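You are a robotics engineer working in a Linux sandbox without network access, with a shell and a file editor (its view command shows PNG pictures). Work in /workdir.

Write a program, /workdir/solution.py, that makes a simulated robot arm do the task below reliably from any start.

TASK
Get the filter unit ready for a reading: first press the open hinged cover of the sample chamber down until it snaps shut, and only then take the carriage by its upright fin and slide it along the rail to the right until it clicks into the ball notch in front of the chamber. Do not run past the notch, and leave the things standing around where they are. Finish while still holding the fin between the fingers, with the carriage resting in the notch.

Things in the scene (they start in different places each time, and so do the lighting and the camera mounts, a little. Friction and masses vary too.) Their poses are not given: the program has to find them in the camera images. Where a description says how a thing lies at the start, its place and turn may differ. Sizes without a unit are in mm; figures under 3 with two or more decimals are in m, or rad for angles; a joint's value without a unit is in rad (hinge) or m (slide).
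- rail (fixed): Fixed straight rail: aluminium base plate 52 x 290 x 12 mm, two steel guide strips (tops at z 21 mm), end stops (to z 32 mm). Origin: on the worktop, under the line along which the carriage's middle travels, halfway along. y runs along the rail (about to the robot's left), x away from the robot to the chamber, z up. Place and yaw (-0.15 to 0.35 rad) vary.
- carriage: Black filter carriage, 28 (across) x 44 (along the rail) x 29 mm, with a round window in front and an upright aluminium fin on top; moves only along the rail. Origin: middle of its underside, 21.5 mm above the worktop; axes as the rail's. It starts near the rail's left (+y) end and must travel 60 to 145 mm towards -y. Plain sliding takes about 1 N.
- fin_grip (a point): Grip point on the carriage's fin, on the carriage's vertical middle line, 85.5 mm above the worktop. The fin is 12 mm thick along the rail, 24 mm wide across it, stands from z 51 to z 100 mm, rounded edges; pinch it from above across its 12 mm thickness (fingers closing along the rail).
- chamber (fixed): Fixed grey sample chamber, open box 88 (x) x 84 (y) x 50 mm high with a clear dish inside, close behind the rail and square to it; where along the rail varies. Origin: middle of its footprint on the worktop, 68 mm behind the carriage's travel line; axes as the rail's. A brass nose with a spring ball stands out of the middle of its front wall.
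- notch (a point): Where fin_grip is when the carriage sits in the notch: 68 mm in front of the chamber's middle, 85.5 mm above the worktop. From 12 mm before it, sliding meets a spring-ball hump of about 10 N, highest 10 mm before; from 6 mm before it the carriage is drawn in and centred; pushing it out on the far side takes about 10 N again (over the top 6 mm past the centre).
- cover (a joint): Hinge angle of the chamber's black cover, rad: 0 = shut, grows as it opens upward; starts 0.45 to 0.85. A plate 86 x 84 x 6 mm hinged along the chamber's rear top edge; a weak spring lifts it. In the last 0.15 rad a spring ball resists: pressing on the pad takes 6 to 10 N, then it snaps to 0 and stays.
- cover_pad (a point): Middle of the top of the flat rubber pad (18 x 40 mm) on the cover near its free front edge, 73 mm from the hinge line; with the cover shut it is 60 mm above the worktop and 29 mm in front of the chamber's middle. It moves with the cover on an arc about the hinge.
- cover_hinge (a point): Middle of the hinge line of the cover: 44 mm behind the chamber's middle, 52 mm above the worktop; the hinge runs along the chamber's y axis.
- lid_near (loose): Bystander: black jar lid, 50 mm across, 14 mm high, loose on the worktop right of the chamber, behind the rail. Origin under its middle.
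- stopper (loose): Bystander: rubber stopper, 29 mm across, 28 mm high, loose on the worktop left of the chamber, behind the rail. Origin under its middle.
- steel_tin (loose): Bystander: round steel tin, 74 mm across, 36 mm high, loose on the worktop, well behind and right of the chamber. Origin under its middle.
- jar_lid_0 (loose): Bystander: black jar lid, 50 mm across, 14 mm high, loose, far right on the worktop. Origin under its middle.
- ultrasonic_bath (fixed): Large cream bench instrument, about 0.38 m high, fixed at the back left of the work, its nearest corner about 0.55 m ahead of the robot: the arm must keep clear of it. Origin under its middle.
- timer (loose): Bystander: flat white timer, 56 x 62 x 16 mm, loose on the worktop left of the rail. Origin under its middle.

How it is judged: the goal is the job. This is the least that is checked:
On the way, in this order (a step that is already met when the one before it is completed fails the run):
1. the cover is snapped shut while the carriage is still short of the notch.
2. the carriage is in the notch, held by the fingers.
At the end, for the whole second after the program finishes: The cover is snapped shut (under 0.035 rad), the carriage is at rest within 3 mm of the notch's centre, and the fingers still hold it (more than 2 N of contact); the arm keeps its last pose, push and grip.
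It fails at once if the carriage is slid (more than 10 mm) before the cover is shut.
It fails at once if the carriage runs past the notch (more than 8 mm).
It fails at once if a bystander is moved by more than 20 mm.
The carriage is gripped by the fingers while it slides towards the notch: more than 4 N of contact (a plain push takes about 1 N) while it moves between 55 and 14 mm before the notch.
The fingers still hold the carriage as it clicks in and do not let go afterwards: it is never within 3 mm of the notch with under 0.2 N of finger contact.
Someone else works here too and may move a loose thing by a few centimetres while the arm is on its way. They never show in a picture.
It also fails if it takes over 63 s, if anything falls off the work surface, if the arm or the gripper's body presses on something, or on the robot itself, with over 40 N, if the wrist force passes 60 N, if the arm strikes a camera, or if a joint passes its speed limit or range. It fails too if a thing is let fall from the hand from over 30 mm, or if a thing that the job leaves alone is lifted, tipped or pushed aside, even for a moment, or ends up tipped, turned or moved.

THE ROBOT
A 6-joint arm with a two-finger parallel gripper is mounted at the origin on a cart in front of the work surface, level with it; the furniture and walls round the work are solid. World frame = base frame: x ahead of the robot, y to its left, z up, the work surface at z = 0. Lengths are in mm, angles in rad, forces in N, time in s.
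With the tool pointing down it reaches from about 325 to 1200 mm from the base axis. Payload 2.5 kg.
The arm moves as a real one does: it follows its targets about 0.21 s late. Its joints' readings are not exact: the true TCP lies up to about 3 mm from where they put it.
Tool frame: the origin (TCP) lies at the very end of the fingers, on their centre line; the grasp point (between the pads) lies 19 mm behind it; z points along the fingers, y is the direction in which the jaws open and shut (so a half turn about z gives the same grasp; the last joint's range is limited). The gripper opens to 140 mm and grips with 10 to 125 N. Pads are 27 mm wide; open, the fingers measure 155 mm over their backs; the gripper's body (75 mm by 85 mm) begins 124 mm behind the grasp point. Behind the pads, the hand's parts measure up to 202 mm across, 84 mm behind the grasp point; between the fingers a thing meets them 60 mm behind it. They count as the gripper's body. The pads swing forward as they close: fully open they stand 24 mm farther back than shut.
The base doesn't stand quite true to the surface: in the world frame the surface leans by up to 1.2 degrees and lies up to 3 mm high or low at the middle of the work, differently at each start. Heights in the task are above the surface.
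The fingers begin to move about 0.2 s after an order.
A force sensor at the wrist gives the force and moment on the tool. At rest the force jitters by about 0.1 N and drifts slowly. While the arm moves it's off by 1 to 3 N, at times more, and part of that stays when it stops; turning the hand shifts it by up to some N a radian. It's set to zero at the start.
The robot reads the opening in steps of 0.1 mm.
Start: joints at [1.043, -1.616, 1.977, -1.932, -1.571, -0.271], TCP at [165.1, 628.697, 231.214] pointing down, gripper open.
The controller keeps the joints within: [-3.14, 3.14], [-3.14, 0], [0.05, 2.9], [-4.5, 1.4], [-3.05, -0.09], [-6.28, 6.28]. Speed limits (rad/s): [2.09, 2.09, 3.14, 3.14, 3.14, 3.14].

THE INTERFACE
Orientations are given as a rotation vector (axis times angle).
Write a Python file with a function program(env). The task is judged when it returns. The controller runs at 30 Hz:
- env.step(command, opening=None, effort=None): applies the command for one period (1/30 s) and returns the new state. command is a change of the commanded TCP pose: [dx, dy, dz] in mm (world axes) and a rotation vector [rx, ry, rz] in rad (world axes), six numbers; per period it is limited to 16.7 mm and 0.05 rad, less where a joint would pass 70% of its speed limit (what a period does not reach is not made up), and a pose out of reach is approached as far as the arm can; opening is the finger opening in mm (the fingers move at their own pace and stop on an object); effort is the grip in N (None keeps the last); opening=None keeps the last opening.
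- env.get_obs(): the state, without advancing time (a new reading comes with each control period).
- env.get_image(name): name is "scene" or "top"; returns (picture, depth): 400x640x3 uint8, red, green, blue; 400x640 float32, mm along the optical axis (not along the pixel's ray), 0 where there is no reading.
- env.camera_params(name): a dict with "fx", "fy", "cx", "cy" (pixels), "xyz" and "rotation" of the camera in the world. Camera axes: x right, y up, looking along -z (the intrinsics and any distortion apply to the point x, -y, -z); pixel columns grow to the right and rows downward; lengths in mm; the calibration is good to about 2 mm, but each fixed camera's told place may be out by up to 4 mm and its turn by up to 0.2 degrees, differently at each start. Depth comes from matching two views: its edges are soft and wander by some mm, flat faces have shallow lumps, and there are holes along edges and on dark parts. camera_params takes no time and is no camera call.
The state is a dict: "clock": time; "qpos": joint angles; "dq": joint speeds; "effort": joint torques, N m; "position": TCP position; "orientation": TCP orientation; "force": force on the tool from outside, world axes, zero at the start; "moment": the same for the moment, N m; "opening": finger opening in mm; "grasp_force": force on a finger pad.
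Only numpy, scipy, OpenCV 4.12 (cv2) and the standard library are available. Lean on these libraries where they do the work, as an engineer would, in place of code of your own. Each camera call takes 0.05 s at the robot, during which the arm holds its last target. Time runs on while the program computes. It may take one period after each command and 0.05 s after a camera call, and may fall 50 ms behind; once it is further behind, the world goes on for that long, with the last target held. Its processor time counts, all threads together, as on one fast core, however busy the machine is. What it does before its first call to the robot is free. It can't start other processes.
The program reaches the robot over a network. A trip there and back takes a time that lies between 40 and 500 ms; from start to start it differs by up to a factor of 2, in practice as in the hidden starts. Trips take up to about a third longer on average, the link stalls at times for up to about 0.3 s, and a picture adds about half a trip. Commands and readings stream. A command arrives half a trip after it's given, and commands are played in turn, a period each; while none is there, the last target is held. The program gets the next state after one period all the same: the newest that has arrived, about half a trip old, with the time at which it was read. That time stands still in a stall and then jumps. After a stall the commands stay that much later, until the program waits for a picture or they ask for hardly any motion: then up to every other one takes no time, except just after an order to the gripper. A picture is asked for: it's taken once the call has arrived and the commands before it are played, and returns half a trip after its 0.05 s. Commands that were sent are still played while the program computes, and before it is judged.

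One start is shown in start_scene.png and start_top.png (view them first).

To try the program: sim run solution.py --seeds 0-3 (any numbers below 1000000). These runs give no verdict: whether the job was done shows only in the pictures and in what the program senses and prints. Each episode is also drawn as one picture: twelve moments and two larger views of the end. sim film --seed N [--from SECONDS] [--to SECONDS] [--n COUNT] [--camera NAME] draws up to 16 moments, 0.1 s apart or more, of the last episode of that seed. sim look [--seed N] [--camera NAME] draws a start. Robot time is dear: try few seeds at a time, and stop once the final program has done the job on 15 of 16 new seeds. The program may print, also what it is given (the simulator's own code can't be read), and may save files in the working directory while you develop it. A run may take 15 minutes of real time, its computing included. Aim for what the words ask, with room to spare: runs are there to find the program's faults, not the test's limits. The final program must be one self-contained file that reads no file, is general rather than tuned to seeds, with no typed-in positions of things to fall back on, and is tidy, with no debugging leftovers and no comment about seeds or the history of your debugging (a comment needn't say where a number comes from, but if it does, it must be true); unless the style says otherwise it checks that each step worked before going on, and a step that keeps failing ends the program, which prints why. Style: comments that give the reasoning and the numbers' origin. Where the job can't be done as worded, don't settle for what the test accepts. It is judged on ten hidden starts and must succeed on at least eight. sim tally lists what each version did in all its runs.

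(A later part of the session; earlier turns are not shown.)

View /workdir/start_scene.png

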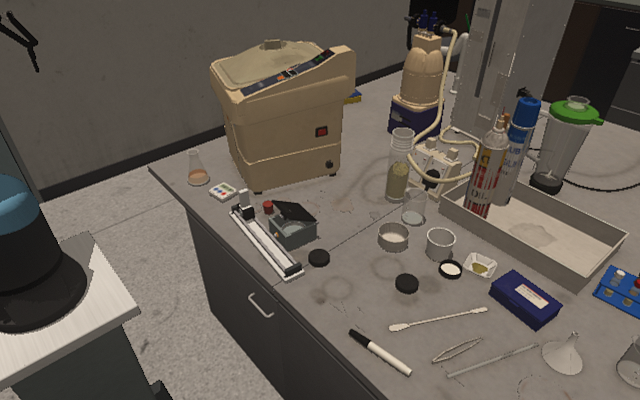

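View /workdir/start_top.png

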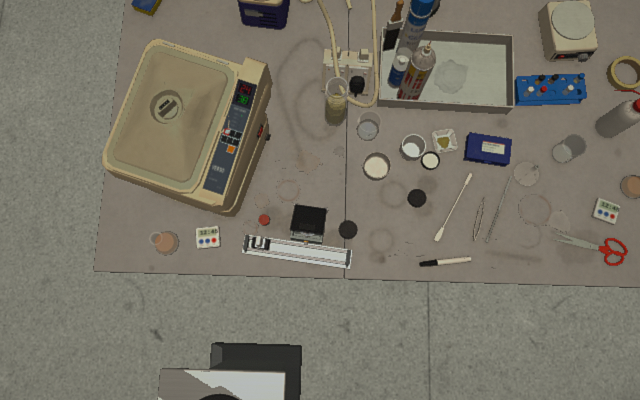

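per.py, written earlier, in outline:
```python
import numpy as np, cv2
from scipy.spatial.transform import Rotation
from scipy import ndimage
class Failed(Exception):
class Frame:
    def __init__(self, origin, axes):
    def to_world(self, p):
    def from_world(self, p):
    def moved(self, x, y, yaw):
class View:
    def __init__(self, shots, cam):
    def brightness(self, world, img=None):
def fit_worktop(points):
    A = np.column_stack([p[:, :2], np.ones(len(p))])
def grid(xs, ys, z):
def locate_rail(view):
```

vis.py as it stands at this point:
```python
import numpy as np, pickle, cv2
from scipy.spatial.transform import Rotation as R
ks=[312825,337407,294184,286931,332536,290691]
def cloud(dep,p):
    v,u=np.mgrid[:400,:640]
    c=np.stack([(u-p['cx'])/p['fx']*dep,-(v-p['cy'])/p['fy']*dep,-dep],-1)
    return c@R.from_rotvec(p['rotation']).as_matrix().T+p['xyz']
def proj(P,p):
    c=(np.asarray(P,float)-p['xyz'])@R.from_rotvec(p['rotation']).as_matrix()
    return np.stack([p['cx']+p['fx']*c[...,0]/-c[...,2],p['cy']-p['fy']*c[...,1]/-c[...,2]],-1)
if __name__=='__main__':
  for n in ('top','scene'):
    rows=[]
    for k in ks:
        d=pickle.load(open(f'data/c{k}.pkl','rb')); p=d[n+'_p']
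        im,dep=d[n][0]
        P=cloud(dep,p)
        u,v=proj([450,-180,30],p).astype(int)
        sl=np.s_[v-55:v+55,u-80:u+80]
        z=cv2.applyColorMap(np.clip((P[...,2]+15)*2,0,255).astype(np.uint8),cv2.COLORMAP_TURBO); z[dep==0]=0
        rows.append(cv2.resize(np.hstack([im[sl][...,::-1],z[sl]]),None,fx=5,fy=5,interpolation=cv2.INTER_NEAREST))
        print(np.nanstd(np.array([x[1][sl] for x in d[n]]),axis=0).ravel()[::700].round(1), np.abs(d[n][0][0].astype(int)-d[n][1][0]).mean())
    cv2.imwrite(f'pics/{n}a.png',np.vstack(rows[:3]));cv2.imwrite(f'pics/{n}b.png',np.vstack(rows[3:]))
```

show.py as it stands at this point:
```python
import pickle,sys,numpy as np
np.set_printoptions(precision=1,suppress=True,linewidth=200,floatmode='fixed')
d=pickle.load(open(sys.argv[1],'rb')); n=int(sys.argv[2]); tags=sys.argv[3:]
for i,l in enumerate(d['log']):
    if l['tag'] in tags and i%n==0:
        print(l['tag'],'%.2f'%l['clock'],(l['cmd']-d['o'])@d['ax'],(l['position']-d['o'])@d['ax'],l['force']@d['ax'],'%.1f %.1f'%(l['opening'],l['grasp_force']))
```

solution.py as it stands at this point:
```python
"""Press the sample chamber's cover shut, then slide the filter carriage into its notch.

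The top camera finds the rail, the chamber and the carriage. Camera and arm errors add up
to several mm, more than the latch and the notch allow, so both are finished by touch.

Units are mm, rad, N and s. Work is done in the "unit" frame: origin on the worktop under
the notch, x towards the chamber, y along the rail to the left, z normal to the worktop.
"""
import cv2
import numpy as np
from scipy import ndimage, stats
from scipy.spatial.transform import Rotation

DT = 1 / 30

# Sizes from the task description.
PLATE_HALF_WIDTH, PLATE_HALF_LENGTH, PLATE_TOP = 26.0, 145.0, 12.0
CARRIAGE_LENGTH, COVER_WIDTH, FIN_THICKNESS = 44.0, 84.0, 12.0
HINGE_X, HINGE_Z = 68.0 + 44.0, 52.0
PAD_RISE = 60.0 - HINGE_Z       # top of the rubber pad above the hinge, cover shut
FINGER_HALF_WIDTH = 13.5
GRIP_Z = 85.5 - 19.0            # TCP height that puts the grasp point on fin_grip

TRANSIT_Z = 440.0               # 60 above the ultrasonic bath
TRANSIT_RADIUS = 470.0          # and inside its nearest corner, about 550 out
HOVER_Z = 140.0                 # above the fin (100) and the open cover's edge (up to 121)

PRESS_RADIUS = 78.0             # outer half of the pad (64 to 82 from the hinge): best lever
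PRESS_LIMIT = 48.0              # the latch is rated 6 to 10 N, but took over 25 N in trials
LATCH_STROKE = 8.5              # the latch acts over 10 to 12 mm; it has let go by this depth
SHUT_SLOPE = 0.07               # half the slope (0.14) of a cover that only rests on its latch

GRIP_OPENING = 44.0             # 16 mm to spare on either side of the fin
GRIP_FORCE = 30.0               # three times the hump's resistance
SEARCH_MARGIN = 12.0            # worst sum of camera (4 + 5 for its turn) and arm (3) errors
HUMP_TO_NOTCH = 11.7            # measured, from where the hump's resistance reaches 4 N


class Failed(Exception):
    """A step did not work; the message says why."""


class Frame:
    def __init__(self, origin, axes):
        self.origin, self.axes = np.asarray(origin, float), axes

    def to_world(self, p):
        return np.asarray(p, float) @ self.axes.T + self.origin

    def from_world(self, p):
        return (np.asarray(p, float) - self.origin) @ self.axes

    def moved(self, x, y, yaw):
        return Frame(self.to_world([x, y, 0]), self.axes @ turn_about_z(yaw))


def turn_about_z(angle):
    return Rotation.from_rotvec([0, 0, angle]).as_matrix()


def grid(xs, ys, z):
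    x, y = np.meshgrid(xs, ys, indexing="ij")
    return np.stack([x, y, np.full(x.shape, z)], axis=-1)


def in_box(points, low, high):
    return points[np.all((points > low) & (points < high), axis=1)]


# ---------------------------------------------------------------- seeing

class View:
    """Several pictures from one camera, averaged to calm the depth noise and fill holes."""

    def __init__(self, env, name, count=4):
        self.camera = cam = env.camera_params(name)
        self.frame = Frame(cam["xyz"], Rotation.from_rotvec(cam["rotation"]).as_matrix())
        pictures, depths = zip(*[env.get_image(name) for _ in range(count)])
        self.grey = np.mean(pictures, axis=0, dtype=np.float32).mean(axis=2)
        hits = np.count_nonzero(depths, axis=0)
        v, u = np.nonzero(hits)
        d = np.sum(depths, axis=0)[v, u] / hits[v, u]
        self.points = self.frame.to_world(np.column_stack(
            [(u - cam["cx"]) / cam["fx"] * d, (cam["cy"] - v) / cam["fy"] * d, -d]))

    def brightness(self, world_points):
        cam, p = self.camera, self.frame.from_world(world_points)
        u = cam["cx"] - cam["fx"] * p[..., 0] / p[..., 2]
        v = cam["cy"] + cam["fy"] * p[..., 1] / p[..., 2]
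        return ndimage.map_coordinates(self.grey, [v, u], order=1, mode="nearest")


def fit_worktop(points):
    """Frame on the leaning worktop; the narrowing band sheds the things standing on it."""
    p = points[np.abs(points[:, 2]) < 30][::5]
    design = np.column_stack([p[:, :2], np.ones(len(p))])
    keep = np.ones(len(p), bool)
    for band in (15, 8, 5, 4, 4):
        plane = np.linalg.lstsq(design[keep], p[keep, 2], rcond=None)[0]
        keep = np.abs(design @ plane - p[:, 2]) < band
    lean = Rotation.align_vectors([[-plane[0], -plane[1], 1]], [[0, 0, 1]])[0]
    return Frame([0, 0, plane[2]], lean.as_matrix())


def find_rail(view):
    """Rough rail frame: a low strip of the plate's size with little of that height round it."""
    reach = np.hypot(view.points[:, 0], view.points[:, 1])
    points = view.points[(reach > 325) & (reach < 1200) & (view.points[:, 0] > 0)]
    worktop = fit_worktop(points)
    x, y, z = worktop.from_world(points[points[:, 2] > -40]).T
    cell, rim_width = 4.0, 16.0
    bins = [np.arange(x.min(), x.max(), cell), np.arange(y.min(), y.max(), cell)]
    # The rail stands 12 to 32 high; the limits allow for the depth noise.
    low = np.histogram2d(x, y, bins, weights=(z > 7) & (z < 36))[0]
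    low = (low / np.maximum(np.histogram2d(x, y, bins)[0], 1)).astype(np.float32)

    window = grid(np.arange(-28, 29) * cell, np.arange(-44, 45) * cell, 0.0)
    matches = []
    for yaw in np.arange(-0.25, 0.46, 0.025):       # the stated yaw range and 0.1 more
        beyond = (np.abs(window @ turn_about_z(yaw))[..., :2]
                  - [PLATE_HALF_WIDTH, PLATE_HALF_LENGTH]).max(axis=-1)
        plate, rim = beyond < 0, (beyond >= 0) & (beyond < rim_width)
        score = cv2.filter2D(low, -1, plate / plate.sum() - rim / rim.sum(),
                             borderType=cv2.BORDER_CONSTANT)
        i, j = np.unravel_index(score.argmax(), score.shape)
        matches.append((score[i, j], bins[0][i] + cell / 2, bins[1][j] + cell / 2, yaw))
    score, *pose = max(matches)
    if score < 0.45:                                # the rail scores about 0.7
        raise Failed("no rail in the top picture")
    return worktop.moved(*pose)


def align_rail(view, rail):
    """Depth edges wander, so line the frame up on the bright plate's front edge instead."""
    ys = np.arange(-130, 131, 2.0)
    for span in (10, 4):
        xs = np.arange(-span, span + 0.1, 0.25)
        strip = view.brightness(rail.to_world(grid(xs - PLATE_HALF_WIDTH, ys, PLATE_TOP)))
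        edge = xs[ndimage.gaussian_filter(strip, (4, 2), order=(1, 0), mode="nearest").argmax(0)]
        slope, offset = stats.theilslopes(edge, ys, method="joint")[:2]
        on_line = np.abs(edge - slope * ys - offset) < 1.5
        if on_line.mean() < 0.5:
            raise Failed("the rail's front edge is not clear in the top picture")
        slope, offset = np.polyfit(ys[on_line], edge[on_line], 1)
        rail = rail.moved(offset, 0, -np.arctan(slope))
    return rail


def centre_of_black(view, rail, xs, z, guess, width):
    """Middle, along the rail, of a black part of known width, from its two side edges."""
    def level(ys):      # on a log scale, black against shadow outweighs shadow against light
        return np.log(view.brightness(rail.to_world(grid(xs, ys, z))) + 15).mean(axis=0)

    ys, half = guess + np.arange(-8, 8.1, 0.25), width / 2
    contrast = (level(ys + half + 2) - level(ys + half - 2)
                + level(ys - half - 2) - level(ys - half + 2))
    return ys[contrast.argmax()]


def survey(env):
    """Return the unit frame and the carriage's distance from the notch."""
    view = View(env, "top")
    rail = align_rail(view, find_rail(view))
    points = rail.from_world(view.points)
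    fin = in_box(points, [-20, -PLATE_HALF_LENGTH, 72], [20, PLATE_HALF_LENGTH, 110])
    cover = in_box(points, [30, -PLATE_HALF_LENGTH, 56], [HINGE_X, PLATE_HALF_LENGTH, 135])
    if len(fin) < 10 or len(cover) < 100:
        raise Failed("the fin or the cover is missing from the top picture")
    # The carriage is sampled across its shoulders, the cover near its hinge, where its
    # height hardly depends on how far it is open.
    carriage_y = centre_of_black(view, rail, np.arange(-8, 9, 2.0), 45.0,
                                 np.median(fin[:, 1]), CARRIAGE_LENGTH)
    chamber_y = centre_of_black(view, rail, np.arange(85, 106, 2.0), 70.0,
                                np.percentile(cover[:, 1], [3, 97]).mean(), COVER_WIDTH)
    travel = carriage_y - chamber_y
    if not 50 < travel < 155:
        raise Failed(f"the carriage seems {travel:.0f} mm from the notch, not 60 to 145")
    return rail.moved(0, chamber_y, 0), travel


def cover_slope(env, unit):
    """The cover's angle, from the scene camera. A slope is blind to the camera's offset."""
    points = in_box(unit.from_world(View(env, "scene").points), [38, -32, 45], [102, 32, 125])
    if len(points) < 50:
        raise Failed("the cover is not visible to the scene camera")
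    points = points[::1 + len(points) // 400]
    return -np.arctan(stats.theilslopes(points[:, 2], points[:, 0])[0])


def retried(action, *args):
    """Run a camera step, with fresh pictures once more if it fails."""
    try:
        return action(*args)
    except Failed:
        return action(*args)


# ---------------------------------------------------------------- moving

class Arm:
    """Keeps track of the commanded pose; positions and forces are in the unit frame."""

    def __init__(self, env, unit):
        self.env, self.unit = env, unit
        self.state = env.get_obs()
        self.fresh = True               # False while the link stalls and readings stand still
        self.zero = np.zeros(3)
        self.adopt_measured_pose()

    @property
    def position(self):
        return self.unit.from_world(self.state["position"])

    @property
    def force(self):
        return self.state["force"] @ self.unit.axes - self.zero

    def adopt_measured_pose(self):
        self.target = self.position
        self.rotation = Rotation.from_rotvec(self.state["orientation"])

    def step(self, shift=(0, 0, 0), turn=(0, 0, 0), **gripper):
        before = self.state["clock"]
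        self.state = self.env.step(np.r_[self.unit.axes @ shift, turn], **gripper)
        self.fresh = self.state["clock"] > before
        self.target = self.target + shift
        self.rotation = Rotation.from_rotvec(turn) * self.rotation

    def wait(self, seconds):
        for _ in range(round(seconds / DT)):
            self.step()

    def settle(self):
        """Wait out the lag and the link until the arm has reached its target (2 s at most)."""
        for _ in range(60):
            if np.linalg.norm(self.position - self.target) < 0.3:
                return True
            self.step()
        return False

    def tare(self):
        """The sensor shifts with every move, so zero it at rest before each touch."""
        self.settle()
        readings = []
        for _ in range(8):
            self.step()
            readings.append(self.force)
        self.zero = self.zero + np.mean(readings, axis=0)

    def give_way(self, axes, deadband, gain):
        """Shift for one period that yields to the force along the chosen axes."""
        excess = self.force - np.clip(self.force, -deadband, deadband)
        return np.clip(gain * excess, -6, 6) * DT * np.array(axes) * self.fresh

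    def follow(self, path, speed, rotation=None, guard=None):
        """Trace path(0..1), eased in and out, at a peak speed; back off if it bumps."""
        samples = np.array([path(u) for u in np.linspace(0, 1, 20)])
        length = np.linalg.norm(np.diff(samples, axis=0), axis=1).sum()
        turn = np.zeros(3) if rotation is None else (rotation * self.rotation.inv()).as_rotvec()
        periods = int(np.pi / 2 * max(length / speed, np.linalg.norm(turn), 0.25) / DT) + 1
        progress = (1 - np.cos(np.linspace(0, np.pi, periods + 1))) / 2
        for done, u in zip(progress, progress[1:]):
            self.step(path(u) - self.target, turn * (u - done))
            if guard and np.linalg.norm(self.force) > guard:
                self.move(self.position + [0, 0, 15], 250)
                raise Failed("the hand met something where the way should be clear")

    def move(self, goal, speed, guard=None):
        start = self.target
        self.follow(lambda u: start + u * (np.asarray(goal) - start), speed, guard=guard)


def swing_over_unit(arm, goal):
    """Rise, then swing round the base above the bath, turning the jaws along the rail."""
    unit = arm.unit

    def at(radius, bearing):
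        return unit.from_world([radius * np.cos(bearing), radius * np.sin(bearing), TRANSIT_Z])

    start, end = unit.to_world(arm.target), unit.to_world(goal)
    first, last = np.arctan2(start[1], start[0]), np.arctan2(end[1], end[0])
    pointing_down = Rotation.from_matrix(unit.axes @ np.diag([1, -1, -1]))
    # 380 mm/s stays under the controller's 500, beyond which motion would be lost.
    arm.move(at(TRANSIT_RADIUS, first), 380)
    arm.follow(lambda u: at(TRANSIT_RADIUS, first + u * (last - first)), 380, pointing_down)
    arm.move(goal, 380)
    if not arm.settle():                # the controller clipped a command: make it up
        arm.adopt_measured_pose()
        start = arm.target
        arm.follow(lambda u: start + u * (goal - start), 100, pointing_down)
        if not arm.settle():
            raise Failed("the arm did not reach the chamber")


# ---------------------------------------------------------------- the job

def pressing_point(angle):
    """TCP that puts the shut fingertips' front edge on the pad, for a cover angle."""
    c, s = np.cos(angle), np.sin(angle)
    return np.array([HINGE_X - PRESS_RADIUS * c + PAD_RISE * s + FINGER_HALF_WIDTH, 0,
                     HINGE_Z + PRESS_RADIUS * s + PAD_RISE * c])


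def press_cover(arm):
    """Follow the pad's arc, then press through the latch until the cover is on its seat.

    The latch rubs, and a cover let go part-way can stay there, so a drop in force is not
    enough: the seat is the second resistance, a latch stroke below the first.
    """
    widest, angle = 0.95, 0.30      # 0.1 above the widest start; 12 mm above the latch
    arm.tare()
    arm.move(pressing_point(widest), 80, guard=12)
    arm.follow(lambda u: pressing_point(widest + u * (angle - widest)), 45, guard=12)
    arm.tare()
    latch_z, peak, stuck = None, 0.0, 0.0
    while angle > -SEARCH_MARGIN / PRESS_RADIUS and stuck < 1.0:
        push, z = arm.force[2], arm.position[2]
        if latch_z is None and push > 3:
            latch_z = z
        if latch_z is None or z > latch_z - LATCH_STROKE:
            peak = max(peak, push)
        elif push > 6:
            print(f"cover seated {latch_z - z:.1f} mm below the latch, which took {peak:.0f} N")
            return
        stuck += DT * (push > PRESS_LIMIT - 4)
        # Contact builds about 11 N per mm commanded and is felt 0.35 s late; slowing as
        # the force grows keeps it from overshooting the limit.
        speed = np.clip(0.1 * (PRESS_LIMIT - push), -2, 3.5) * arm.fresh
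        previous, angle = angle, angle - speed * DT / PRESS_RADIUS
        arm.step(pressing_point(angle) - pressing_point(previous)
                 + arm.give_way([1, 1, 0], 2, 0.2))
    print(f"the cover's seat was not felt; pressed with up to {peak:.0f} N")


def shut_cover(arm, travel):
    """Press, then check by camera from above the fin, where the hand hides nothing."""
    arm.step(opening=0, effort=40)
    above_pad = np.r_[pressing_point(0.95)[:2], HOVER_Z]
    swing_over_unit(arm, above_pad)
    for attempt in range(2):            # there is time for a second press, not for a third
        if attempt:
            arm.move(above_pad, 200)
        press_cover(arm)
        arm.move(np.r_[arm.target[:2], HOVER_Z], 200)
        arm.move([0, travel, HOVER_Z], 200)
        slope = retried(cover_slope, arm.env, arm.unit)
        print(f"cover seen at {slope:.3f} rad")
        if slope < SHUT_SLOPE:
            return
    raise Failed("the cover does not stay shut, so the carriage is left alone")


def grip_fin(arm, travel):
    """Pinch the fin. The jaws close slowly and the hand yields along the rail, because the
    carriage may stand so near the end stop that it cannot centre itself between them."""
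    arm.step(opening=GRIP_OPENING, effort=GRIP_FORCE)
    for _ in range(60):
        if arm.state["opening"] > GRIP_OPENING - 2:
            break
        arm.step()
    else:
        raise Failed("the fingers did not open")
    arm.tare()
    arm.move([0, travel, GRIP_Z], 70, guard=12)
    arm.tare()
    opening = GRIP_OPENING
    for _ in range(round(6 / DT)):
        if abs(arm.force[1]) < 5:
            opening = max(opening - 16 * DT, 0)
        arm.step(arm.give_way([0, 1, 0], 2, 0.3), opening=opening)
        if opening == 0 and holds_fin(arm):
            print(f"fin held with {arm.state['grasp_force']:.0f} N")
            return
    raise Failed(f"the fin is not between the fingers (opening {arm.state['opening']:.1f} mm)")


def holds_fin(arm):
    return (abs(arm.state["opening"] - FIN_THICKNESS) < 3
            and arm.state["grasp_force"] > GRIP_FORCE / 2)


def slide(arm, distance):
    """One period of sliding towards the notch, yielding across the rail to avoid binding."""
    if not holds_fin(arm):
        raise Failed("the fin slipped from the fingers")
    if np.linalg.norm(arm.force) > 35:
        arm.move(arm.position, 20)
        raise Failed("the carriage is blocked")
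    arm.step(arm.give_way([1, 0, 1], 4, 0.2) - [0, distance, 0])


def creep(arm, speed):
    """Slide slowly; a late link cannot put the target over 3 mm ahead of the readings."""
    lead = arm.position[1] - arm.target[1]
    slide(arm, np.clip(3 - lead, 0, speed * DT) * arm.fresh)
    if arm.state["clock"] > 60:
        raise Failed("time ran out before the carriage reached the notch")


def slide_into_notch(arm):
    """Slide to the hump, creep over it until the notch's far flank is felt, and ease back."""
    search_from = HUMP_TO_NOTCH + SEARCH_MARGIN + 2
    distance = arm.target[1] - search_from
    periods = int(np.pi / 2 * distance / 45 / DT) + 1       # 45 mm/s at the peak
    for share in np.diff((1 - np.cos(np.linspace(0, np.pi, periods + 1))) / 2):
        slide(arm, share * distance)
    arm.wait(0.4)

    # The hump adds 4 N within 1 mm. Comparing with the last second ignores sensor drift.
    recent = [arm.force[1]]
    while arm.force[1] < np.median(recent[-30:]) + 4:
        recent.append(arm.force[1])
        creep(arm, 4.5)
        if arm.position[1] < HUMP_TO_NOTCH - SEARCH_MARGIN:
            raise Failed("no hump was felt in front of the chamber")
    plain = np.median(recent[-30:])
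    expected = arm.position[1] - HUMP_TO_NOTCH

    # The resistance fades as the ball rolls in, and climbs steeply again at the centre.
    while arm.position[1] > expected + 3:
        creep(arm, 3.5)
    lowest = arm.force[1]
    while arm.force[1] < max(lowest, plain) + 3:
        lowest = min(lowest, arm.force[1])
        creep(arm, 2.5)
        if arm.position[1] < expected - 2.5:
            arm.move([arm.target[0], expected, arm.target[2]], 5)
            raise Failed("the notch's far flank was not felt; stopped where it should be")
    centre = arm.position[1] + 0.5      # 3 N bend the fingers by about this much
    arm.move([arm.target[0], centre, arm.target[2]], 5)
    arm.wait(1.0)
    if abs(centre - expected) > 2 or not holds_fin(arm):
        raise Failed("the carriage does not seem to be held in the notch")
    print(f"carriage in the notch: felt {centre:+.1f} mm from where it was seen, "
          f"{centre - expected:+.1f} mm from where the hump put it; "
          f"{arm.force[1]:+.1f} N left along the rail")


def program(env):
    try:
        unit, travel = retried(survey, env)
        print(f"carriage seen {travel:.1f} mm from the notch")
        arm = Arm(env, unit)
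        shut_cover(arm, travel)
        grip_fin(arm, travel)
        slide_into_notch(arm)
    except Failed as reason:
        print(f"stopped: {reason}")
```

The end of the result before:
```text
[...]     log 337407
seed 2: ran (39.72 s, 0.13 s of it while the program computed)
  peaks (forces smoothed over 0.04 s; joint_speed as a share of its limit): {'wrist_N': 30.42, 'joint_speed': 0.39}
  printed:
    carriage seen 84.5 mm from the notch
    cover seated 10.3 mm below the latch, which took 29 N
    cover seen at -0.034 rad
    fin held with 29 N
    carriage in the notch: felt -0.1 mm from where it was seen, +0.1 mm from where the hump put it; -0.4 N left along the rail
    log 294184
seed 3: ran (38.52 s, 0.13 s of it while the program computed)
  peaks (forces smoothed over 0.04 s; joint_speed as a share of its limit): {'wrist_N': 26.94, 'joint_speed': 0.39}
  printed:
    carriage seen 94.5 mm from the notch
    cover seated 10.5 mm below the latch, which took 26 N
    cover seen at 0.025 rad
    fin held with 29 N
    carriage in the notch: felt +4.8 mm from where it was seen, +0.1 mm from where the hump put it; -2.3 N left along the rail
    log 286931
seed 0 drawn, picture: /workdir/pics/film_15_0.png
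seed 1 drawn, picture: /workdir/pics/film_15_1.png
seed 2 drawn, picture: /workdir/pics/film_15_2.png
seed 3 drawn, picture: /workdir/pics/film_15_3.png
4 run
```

```bash
cd /workdir; cat > t3.py <<'E'
from per import *
from scipy import stats
import pickle,sys
from vis import proj
rows=[]
for f in sys.argv[1:]:
    d=pickle.load(open(f,'rb')); U=Frame(d['o'],d['ax'])
    s=View(d['scene'],d['sp']); p=U.from_world(s.points)
    t=p[(abs(p[:,1])<160)&(p[:,0]>-80)&(p[:,0]<200)&(abs(p[:,2])<8)]
    tz=np.median(t[:,2])
    q=p[(abs(p[:,1])<32)&(p[:,0]>38)&(p[:,0]<102)&(p[:,2]>45)&(p[:,2]<125)]
    print(f,len(q),tz.round(1),[np.median(q[(q[:,0]>x)&(q[:,0]<x+16),2]-tz).round(1).item() for x in range(38,100,16)], round(stats.theilslopes(q[:,2],q[:,0])[0],3))
    u,v=proj(U.to_world([40,10,50]),d['sp']).astype(int)
    rows.append(cv2.resize((255*(s.rgb[v-45:v+45,u-55:u+55,::-1]/255)**.6).astype(np.uint8),None,fx=5,fy=5,interpolation=cv2.INTER_CUBIC))
while len(rows)%3: rows.append(rows[0]*0)
cv2.imwrite('pics/a.png',np.vstack([np.hstack(rows[i:i+3]) for i in range(0,len(rows),3)]))
E
python3 t3.py data/e3*.pkl data/A* data/B* data/D*; python3 show.py data/D286931.pkl 6 grip_ slide
```

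View /workdir/pics/a.png

View /workdir/pics/film_15_2.png

```text
data/e312825.pkl 471 -2.3 [68.6, 65.6, 62.9, 60.1] -0.171
grip_ 20.38 [  0.0  94.5 140.0] [  0.0  94.5 140.0] [-0.2 -1.4 -0.5] 0.0 0.0
grip_ 20.58 [  0.0  94.5 140.0] [  0.0  94.5 140.0] [-0.1 -1.4 -0.3] 0.0 0.0
grip_ 20.78 [  0.0  94.5 140.0] [ -0.0  94.5 140.0] [-0.2 -1.6 -0.3] 43.5 0.0
grip_ 20.98 [  0.0  94.5 140.0] [ -0.0  94.5 140.0] [-0.1 -1.3 -0.4] 44.0 0.0
grip_ 21.18 [  0.0  94.5 138.8] [ -0.0  94.5 140.0] [-0.3 -1.3 -0.6] 44.0 0.0
grip_ 21.38 [ -0.0  94.5 133.0] [  0.0  94.5 139.6] [-0.1 -1.5 -0.3] 44.0 0.0
grip_ 21.58 [ -0.0  94.5 122.9] [  0.0  94.5 136.0] [-0.2 -1.3  0.3] 44.0 0.0
grip_ 21.78 [  0.0  94.5 110.1] [  0.1  94.4 128.3] [ 0.4 -1.2 -0.3] 44.0 0.0
grip_ 21.98 [-0.0 94.5 96.4] [  0.1  94.4 117.0] [ 0.0 -1.4 -0.7] 44.0 0.0
grip_ 22.18 [-0.0 94.5 83.6] [  0.1  94.4 103.9] [-0.3 -1.9 -0.1] 44.0 0.0
grip_ 22.38 [-0.0 94.5 73.5] [ 0.0 94.5 90.7] [-0.7 -0.7 -0.7] 44.0 0.0
grip_ 22.57 [-0.0 94.5 67.7] [ 0.0 94.5 79.6] [-0.4 -1.7 -0.1] 44.0 0.0
grip_ 22.78 [-0.0 94.5 66.5] [-0.0 94.5 71.1] [ 0.6 -1.2 -0.6] 44.0 0.0
grip_ 22.99 [-0.0 94.5 66.5] [-0.0 94.5 67.4] [ 0.5 -1.6 -0.4] 44.0 0.0
grip_ 23.18 [-0.0 94.5 66.5] [-0.0 94.5 66.7] [ 0.5 -1.4  0.1] 44.0 0.0
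grip_ 23.37 [-0.0 94.5 66.5] [-0.0 94.5 66.5] [ 0.6 -1.4 -0.2] 44.0 0.0
grip_ 23.58 [-0.0 94.5 66.5] [-0.0 94.5 66.5] [ 0.5 -1.5 -0.4] 44.0 0.0
grip_ 23.78 [-0.0 94.5 66.5] [-0.0 94.5 66.5] [ 0.5 -1.4 -0.5] 42.5 0.0
grip_ 23.98 [-0.0 94.5 66.5] [ 0.0 94.5 66.5] [ 0.6 -1.5 -0.3] 39.3 0.0
grip_ 24.18 [-0.0 94.5 66.5] [-0.0 94.5 66.5] [ 0.4 -1.3 -0.5] 36.1 0.0
grip_ 24.38 [-0.0 94.5 66.5] [ 0.0 94.5 66.5] [ 0.5 -1.1 -0.4] 32.9 0.0
grip_ 24.58 [-0.0 94.5 66.5] [ 0.0 94.5 66.5] [ 0.5 -1.3 -0.5] 29.7 0.0
grip_ 24.79 [-0.0 94.5 66.5] [-0.0 94.5 66.5] [ 0.2 -1.3 -0.3] 26.4 0.0
grip_ 24.97 [-0.0 94.5 66.5] [-0.0 94.5 66.5] [ 0.5 -1.3 -0.5] 23.6 0.0
grip_ 25.18 [-0.0 94.5 66.5] [ 0.0 94.6 66.5] [ 0.3 -0.7  0.3] 20.2 0.3
grip_ 25.38 [-0.0 94.5 66.5] [-0.0 94.6 66.5] [ 0.4 -0.8  0.2] 17.0 0.3
grip_ 25.58 [-0.0 94.5 66.5] [-0.0 94.6 66.5] [ 0.0 -0.1  0.5] 13.8 0.6
grip_ 25.77 [-0.0 94.5 66.5] [ 0.0 94.5 66.5] [-1.1 -0.2  3.7] 11.3 22.6
grip_ 25.97 [-0.0 94.5 66.5] [ 0.0 94.5 66.6] [-0.9 -0.3  3.0] 11.1 29.1
slide 26.18 [-0.0 94.5 66.5] [ 0.0 94.5 66.6] [-1.0 -0.3  3.0] 11.1 29.1
slide 26.38 [ 0.0 93.0 66.5] [ 0.0 94.5 66.6] [-1.0 -0.3  3.0] 11.1 29.1
slide 26.57 [-0.0 89.3 66.5] [-0.0 93.8 66.6] [-1.7 -0.4  3.5] 11.1 29.2
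slide 26.78 [-0.0 83.6 66.5] [ 0.0 91.2 66.6] [-1.2  0.0  3.1] 11.1 29.2
slide 26.98 [ 0.0 76.4 66.5] [ 0.0 86.8 66.6] [-1.6 -0.3  3.1] 11.1 29.2
slide 27.18 [ 0.0 68.2 66.5] [ 0.0 80.6 66.6] [-1.7 -0.7  2.8] 11.1 29.2
slide 27.38 [ 0.0 59.4 66.5] [-0.0 72.7 66.6] [-1.3  0.2  3.3] 11.1 29.2
slide 27.58 [-0.0 50.6 66.5] [ 0.0 64.2 66.6] [-0.9 -0.5  1.5] 11.1 29.2
slide 27.77 [-0.0 42.5 66.5] [ 0.0 55.9 66.6] [-2.0 -1.1  3.1] 11.1 29.1
slide 27.98 [-0.0 35.5 66.5] [ 0.0 47.0 66.6] [-0.4 -0.9  1.7] 11.1 29.1
slide 28.18 [ 0.0 30.2 66.5] [ 0.0 39.5 66.6] [-0.2 -0.8  1.6] 11.1 29.1
slide 28.37 [ 0.0 26.8 66.5] [ 0.0 33.7 66.6] [-1.0 -0.1  2.4] 11.1 29.1
slide 28.59 [-0.0 25.7 66.5] [ 0.0 28.7 66.5] [-0.4 -0.2  1.5] 11.1 29.1
slide 28.78 [-0.0 25.7 66.5] [ 0.0 26.5 66.5] [-0.5 -0.1  2.2] 11.1 29.1
slide 28.98 [-0.0 25.7 66.5] [ 0.0 25.8 66.6] [-0.4 -0.4  1.7] 11.1 29.1
slide 29.18 [-0.0 24.8 66.5] [ 0.0 25.7 66.6] [-0.4 -0.1  1.8] 11.1 29.1
slide 29.38 [-0.0 23.9 66.5] [ 0.0 25.2 66.6] [-0.5 -0.2  2.1] 11.1 29.1
slide 29.58 [-0.0 23.0 66.5] [ 0.0 24.4 66.6] [-0.1 -0.2  1.8] 11.1 29.1
slide 29.78 [-0.0 22.3 66.5] [ 0.0 23.5 66.6] [-0.1 -0.1  1.9] 11.1 29.1
slide 29.98 [-0.0 21.4 66.5] [ 0.0 22.7 66.6] [-0.4 -0.3  2.3] 11.1 29.1
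slide 30.18 [-0.0 20.5 66.5] [ 0.0 21.8 66.5] [-0.4 -0.4  2.2] 11.1 29.1
slide 30.38 [ 0.0 19.6 66.5] [ 0.0 21.0 66.5] [-0.3 -0.7  1.7] 11.1 29.1
slide 30.58 [ 0.0 18.7 66.5] [ 0.0 20.1 66.5] [-0.4 -0.7  1.7] 11.1 29.1
slide 30.77 [ 0.0 17.8 66.5] [ 0.0 19.2 66.5] [-0.3 -0.4  2.2] 11.1 29.1
slide 30.98 [-0.0 17.0 66.5] [ 0.0 18.3 66.6] [-0.6 -0.2  2.2] 11.1 29.1
slide 31.18 [ 0.0 16.1 66.5] [ 0.0 17.4 66.5] [-0.2 -0.2  1.9] 11.1 29.1
slide 31.38 [ 0.0 15.2 66.5] [ 0.0 16.7 66.5] [-0.5  2.4  4.1] 11.1 29.3
slide 31.58 [-0.0 14.4 66.6] [ 0.0 16.1 66.5] [-1.7  6.6  8.9] 11.1 29.7
slide 31.77 [ 0.0 13.7 66.8] [ 0.0 15.4 66.5] [-2.0  8.1  9.6] 11.1 29.9
slide 31.98 [-0.0 13.0 67.0] [-0.0 14.8 66.5] [-0.5  9.1  7.2] 11.1 29.7
slide 32.18 [-0.0 12.3 67.1] [-0.1 14.3 66.6] [0.8 9.2 3.4] 11.1 29.4
slide 32.38 [-0.0 11.6 67.1] [-0.1 13.7 66.6] [1.4 8.5 0.9] 11.1 29.2
slide 32.58 [ 0.0 10.9 67.1] [-0.1 13.1 66.6] [ 2.0  7.7 -0.2] 11.1 29.2
slide 32.78 [ 0.0 10.2 67.1] [-0.1 12.3 66.6] [ 1.9  7.3 -0.2] 11.1 29.1
slide 32.98 [ 0.0  9.5 67.1] [-0.1 11.5 66.6] [ 2.2  6.6 -1.1] 11.1 29.1
slide 33.19 [ 0.0  8.8 67.1] [-0.1 10.8 66.6] [ 2.0  5.5 -2.0] 11.1 29.2
slide 33.38 [ 0.0  8.1 67.1] [-0.1 10.0 66.7] [ 2.8  3.0 -4.6] 11.1 29.1
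slide 33.59 [-0.0  7.4 67.1] [-0.1  9.2 66.7] [ 3.0  2.9 -4.6] 11.1 29.1
slide 33.78 [-0.0  6.7 67.1] [-0.1  8.4 66.7] [ 3.3  1.4 -6.5] 11.1 29.1
slide 33.98 [-0.0  6.0 67.0] [-0.1  7.7 66.7] [ 2.9  0.8 -6.3] 11.1 29.1
slide 34.18 [ 0.0  5.5 66.9] [-0.1  6.8 66.7] [ 3.1 -0.4 -5.9] 11.1 29.2
slide 34.37 [ 0.0  5.0 66.8] [-0.1  6.2 66.6] [ 2.7 -0.7 -5.3] 11.1 29.3
slide 34.58 [-0.0  4.5 66.8] [-0.1  5.6 66.6] [ 2.3 -1.1 -4.5] 11.1 29.4
slide 34.78 [-0.0  4.0 66.8] [-0.1  5.0 66.6] [ 2.1 -0.8 -4.1] 11.1 29.4
slide 34.98 [-0.0  3.5 66.8] [-0.0  4.6 66.6] [ 2.2  0.3 -2.4] 11.1 29.5
slide 35.18 [ 0.0  3.1 66.8] [-0.0  4.2 66.6] [1.3 3.2 0.3] 11.1 29.8
slide 35.38 [ 0.0  3.8 66.8] [-0.0  3.9 66.6] [0.5 6.0 3.4] 11.1 30.1
slide 35.58 [ 0.0  4.6 66.8] [-0.0  4.1 66.6] [1.2 4.2 1.1] 11.1 29.9
slide 35.78 [-0.0  4.8 66.8] [-0.0  4.5 66.6] [ 2.4 -0.9 -3.5] 11.1 29.4
slide 35.98 [-0.0  4.8 66.8] [-0.0  4.8 66.6] [ 2.9 -3.0 -5.9] 11.1 29.3
slide 36.18 [-0.0  4.8 66.8] [-0.0  4.8 66.6] [ 3.1 -3.3 -6.5] 11.1 29.3
slide 36.38 [-0.0  4.8 66.8] [-0.0  4.9 66.6] [ 3.2 -3.6 -6.4] 11.1 29.3
slide 36.58 [-0.0  4.8 66.8] [-0.0  4.8 66.6] [ 3.0 -3.6 -6.2] 11.1 29.3
Traceback (most recent call last):
  File "/workdir/t3.py", line 8, in <module>
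    s=View(d['scene'],d['sp']); p=U.from_world(s.points)
           ~^^^^^^^^^
KeyError: 'scene'
```

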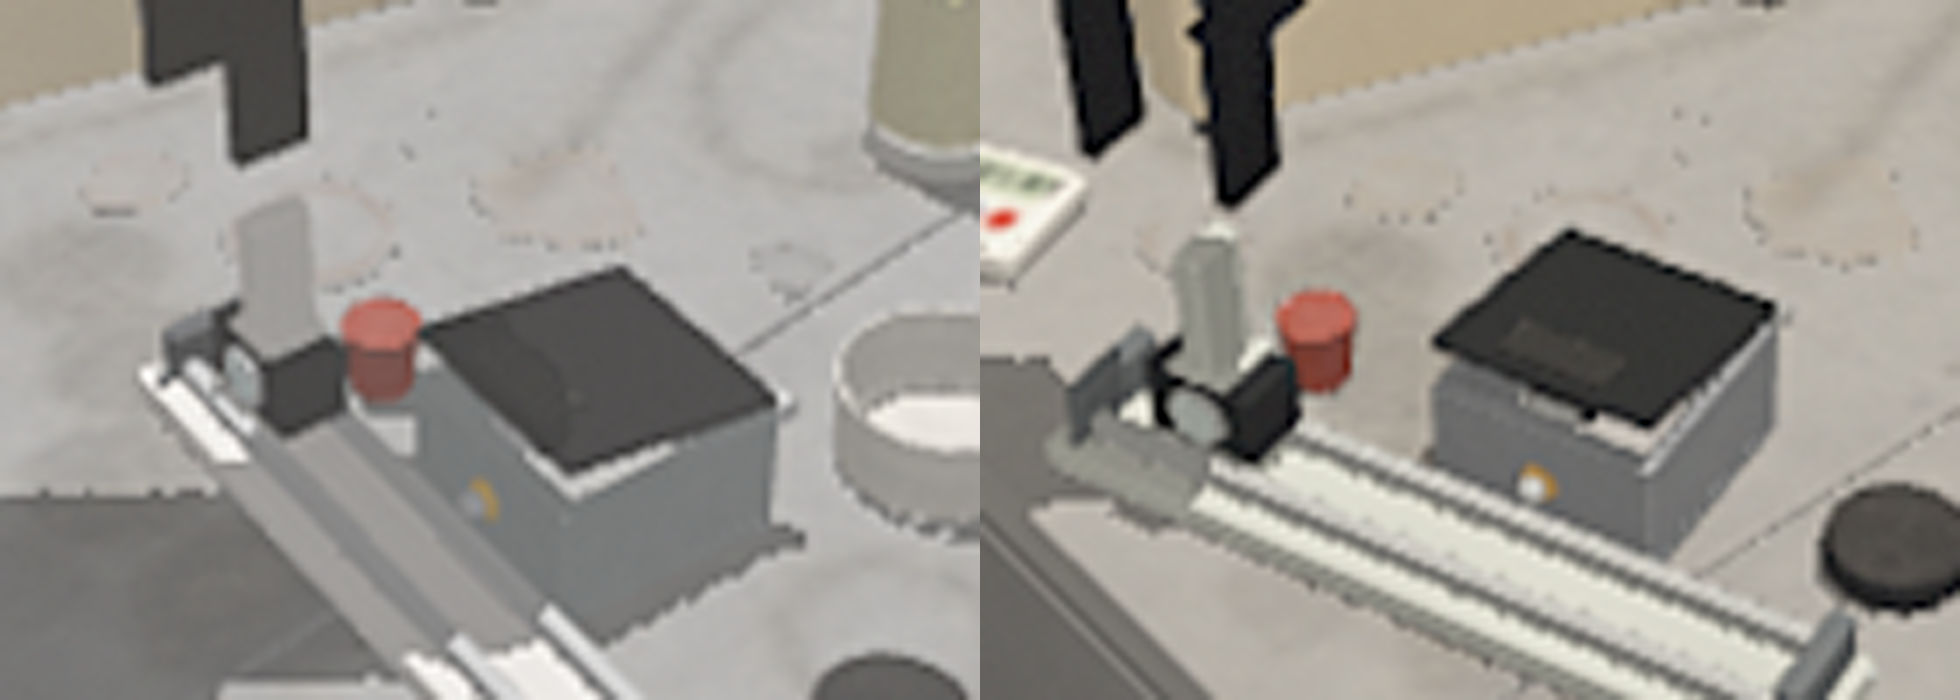

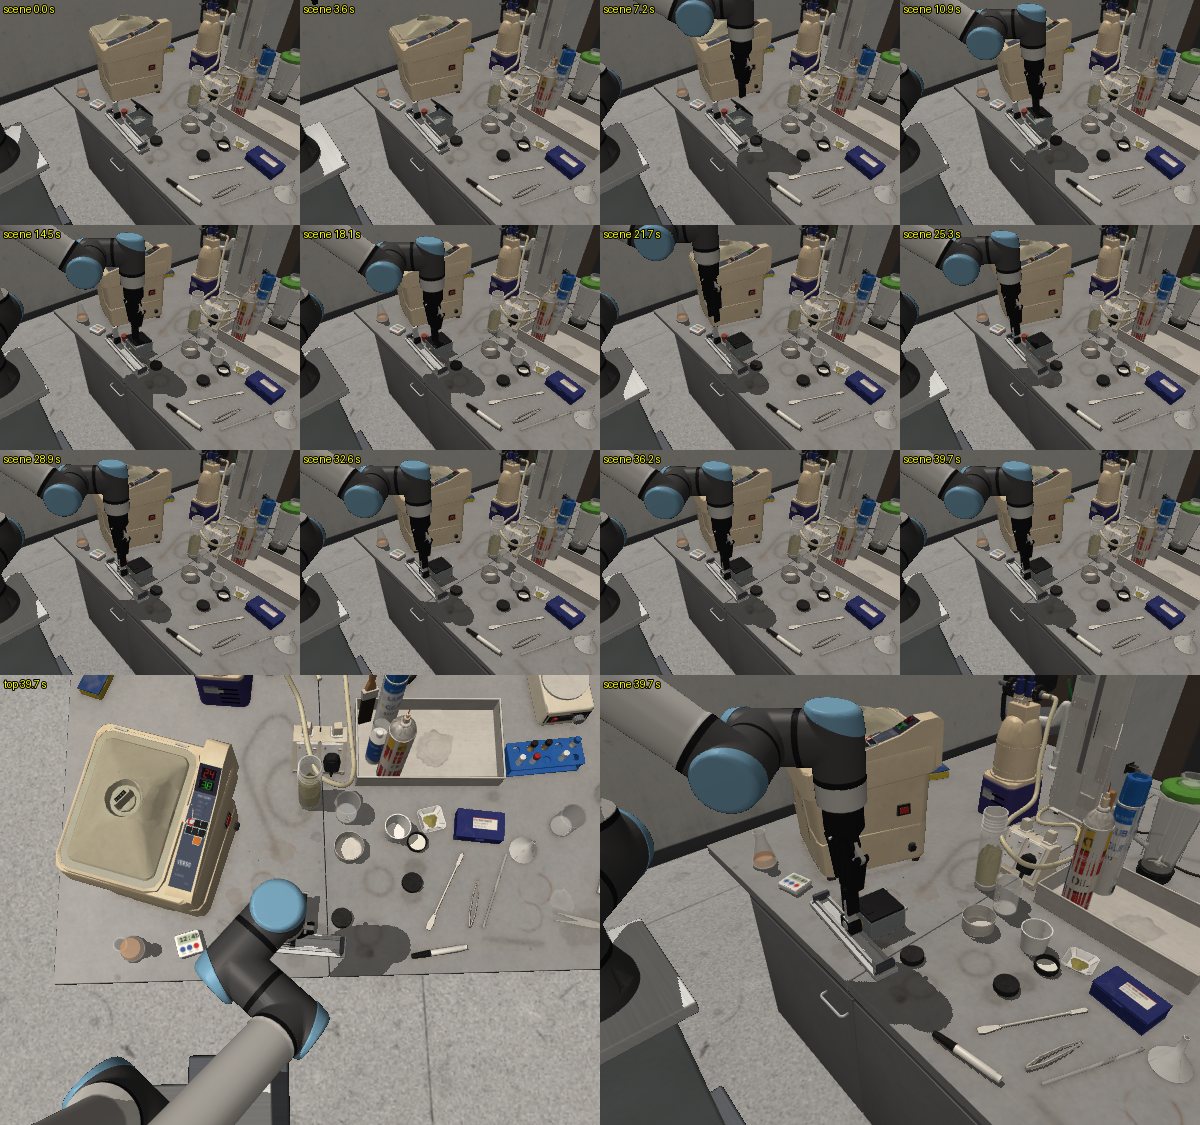

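```bash
cd /workdir; python3 t3.py data/e312825.pkl data/A* data/B* data/D*
```

View /workdir/pics/a.png

```text
data/e312825.pkl 471 -2.3 [68.6, 65.6, 62.9, 60.1] -0.171
data/A337407.pkl 449 -2.1 [70.2, 67.1, 64.5, 62.1] -0.158
data/B337407.pkl 479 -2.0 [60.3, 59.3, 58.5, 58.9] -0.032
data/D286931.pkl 441 -3.0 [59.7, 58.7, 58.2, 57.7] -0.037
data/D294184.pkl 433 -2.4 [58.2, 57.8, 58.6, 59.0] 0.019
data/D312825.pkl 506 -2.3 [58.9, 58.9, 58.1, 57.6] -0.03
data/D337407.pkl 294 -1.8 [60.1, 58.9, 58.5, 58.3] -0.036
```

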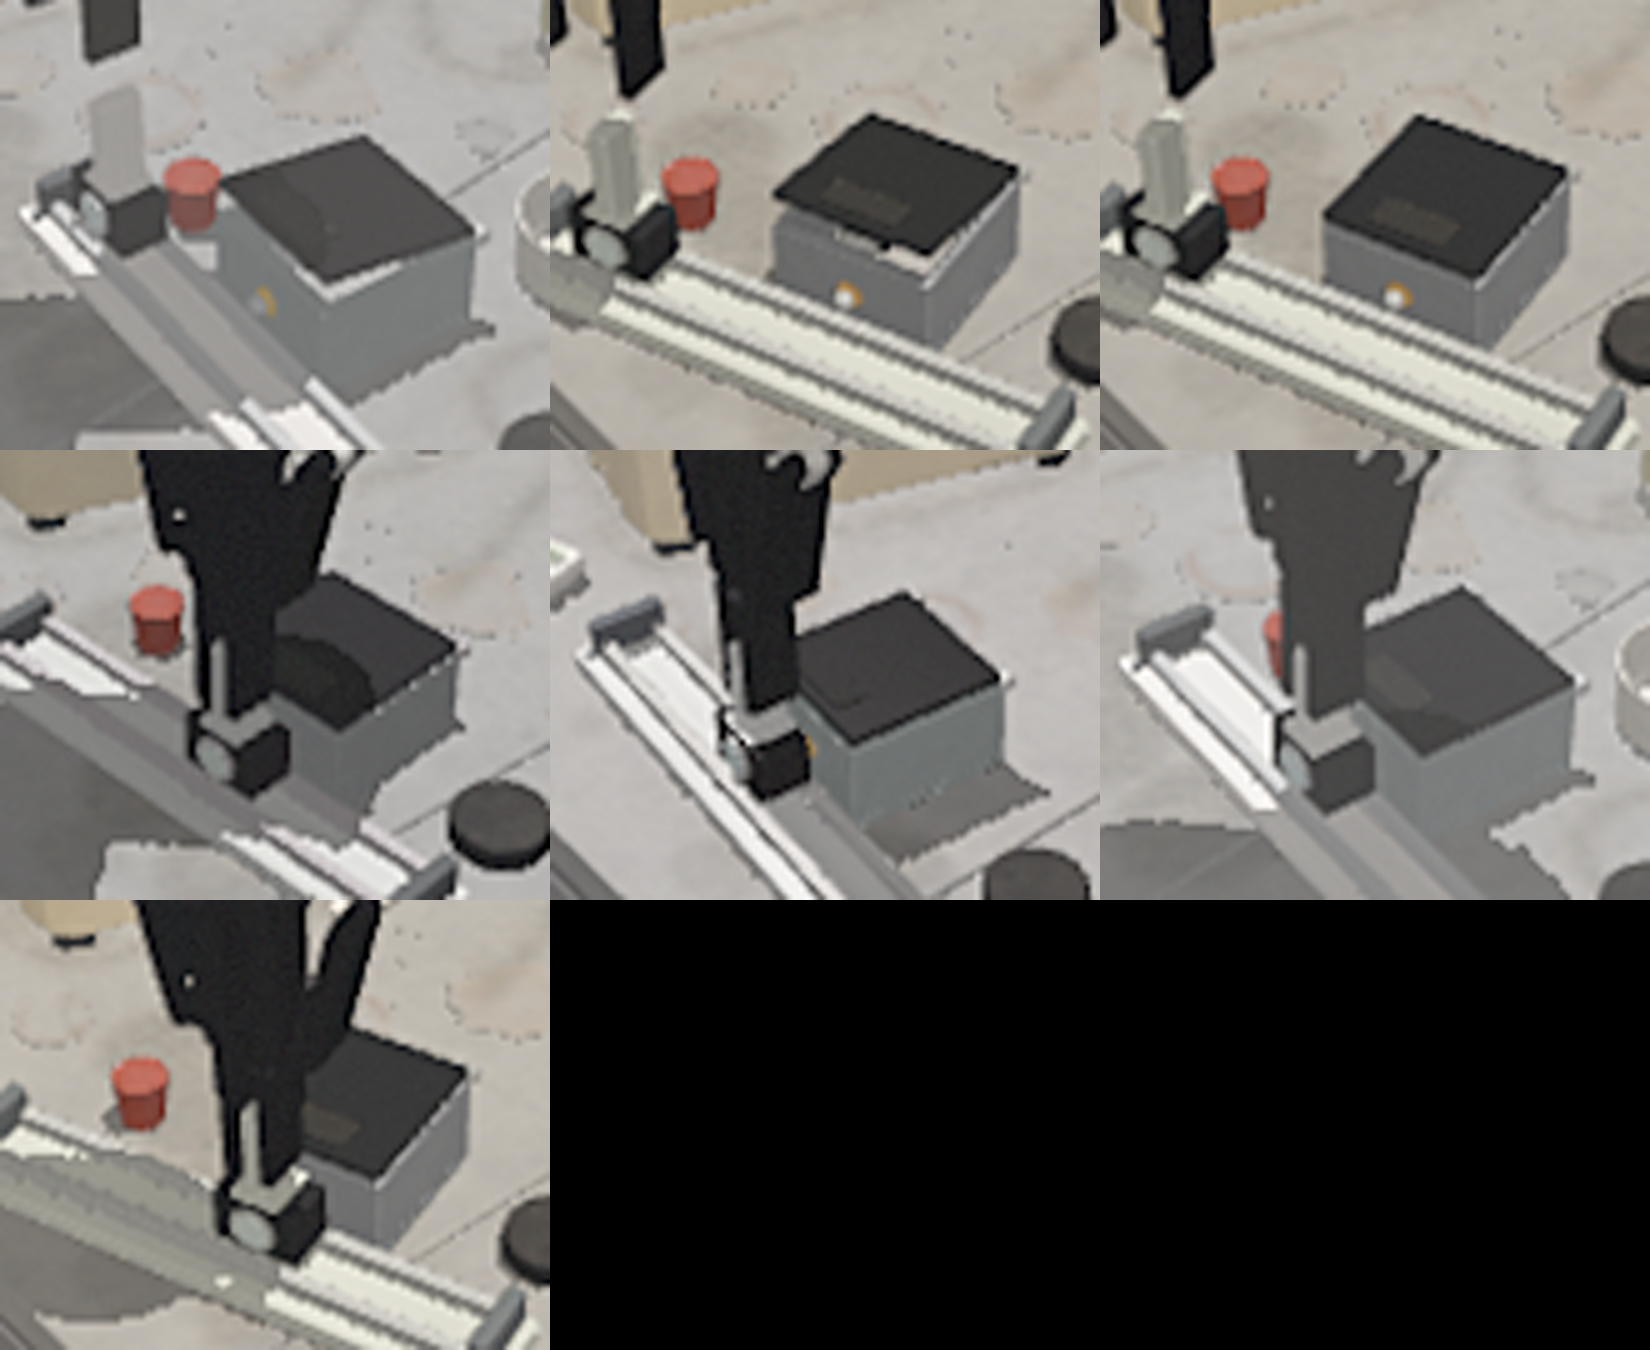

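```bash
cd /workdir; python3 - <<'E'
s=open('solution.py').read()
i=s.index("def cover_slope"); j=s.index("def retried")
s=s[:i]+'''def cover_height(env, unit):
    """Height of the cover's front. Taking the worktop from the same pictures cancels the
    scene camera's offset."""
    points = unit.from_world(View(env, "scene").points)
    front = in_box(points, [38, -32, 45], [56, 32, 125])
    worktop = in_box(points, [-80, -160, -10], [200, 160, 10])
    if len(front) < 15 or len(worktop) < 100:
        raise Failed("the scene camera does not see the cover's front where a shut one is")
    return np.median(front[:, 2]) - np.median(worktop[:, 2])


'''+s[j:]
s=s.replace('''SHUT_SLOPE = 0.07               # half the slope (0.14) of a cover that only rests on its latch''','''SHUT_HEIGHT = 64.0              # the cover's front stands at 59 shut, at 69 stuck on its latch''')
s=s.replace('''        slope = retried(cover_slope, arm.env, arm.unit)
        print(f"cover seen at {slope:.3f} rad")
        if slope < SHUT_SLOPE:
''','''        height = retried(cover_height, arm.env, arm.unit)
        print(f"cover's front seen {height:.1f} mm above the worktop")
        if height < SHUT_HEIGHT:
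''')
s=s.replace('''    front = in_box(points, [38, -32, 45], [56, 32, 125])
''','''    front = in_box(points, [38, -32, 45], [56, 32, 125])
''').replace('''    if len(front) < 15 or len(worktop) < 100:
        raise Failed("the scene camera does not see the cover's front where a shut one is")
''','''    if len(worktop) < 100:
        raise Failed("the scene camera does not see the worktop round the chamber")
    if len(front) < 15:
        return np.inf                   # a wide open cover leaves this place empty
''')
s=s.replace("PRESS_LIMIT = 48.0              # the latch is rated 6 to 10 N, but took over 25 N in trials","PRESS_LIMIT = 46.0              # the latch is said to take 6 to 10 N but measures about 27")
s=s.replace("arm.position[1] + 0.5      # 3 N bend the fingers by about this much","arm.position[1] + 0.3      # the flank's first 3 N take about this much travel")
open('solution.py','w').write(s)
open('retry.py','w').write(s+'''
_pc=press_cover; _n=[0]
def press_cover(arm):
    global PRESS_LIMIT
    PRESS_LIMIT=16 if not _n[0] else 46; _n[0]+=1
    _pc(arm)
''')
E
sim run retry.py --seeds 4; sim run solution.py --seeds 100-103
```

```text
seed 4: ran (56.18 s, 0.15 s of it while the program computed)
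  peaks (forces smoothed over 0.04 s; joint_speed as a share of its limit): {'wrist_N': 27.68, 'joint_speed': 0.38}
  printed:
    carriage seen 113.0 mm from the notch
    the cover's seat was not felt; pressed with up to 14 N
    cover's front seen 69.8 mm above the worktop
    cover seated 10.9 mm below the latch, which took 26 N
    cover's front seen 60.0 mm above the worktop
    fin held with 29 N
    carriage in the notch: felt +1.4 mm from where it was seen, -0.1 mm from where the hump put it; -0.1 N left along the rail
seed 4 drawn, picture: /workdir/pics/film_16_4.png
1 run
seed 100: ran (38.77 s, 0.12 s of it while the program computed)
  peaks (forces smoothed over 0.04 s; joint_speed as a share of its limit): {'wrist_N': 29.06, 'joint_speed': 0.38}
  printed:
    carriage seen 95.2 mm from the notch
    cover seated 10.9 mm below the latch, which took 26 N
    cover's front seen 58.4 mm above the worktop
    fin held with 29 N
    carriage in the notch: felt +6.9 mm from where it was seen, -0.1 mm from where the hump put it; -0.3 N left along the rail
seed 101: ran (2.85 s, 0.24 s of it while the program computed)
  peaks (forces smoothed over 0.04 s; joint_speed as a share of its limit): {'wrist_N': 0.03, 'joint_speed': 0.0}
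  printed:
    stopped: the carriage seems 24 mm from the notch, not 60 to 145
seed 102: ran (41.51 s, 0.12 s of it while the program computed)
  peaks (forces smoothed over 0.04 s; joint_speed as a share of its limit): {'wrist_N': 30.12, 'joint_speed': 0.39}
  printed:
    carriage seen 91.9 mm from the notch
    cover seated 10.4 mm below the latch, which took 27 N
    cover's front seen 57.6 mm above the worktop
    fin held with 30 N
    carriage in the notch: felt -1.0 mm from where it was seen, -0.2 mm from where the hump put it; -0.6 N left along the rail
seed 103: ran (40.35 s, 0.14 s of it while the program computed)
  peaks (forces smoothed over 0.04 s; joint_speed as a share of its limit): {'wrist_N': 29.04, 'joint_speed': 0.38}
  printed:
    carriage seen 136.2 mm from the notch
    cover seated 10.0 mm below the latch, which took 27 N
    cover's front seen 58.9 mm above the worktop
    fin held with 31 N
    carriage in the notch: felt -4.6 mm from where it was seen, -0.2 mm from where the hump put it; -1.3 N left along the rail
seed 100 drawn, picture: /workdir/pics/film_20_100.png
seed 102 drawn, picture: /workdir/pics/film_20_102.png
seed 103 drawn, picture: /workdir/pics/film_20_103.png
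4 run
```

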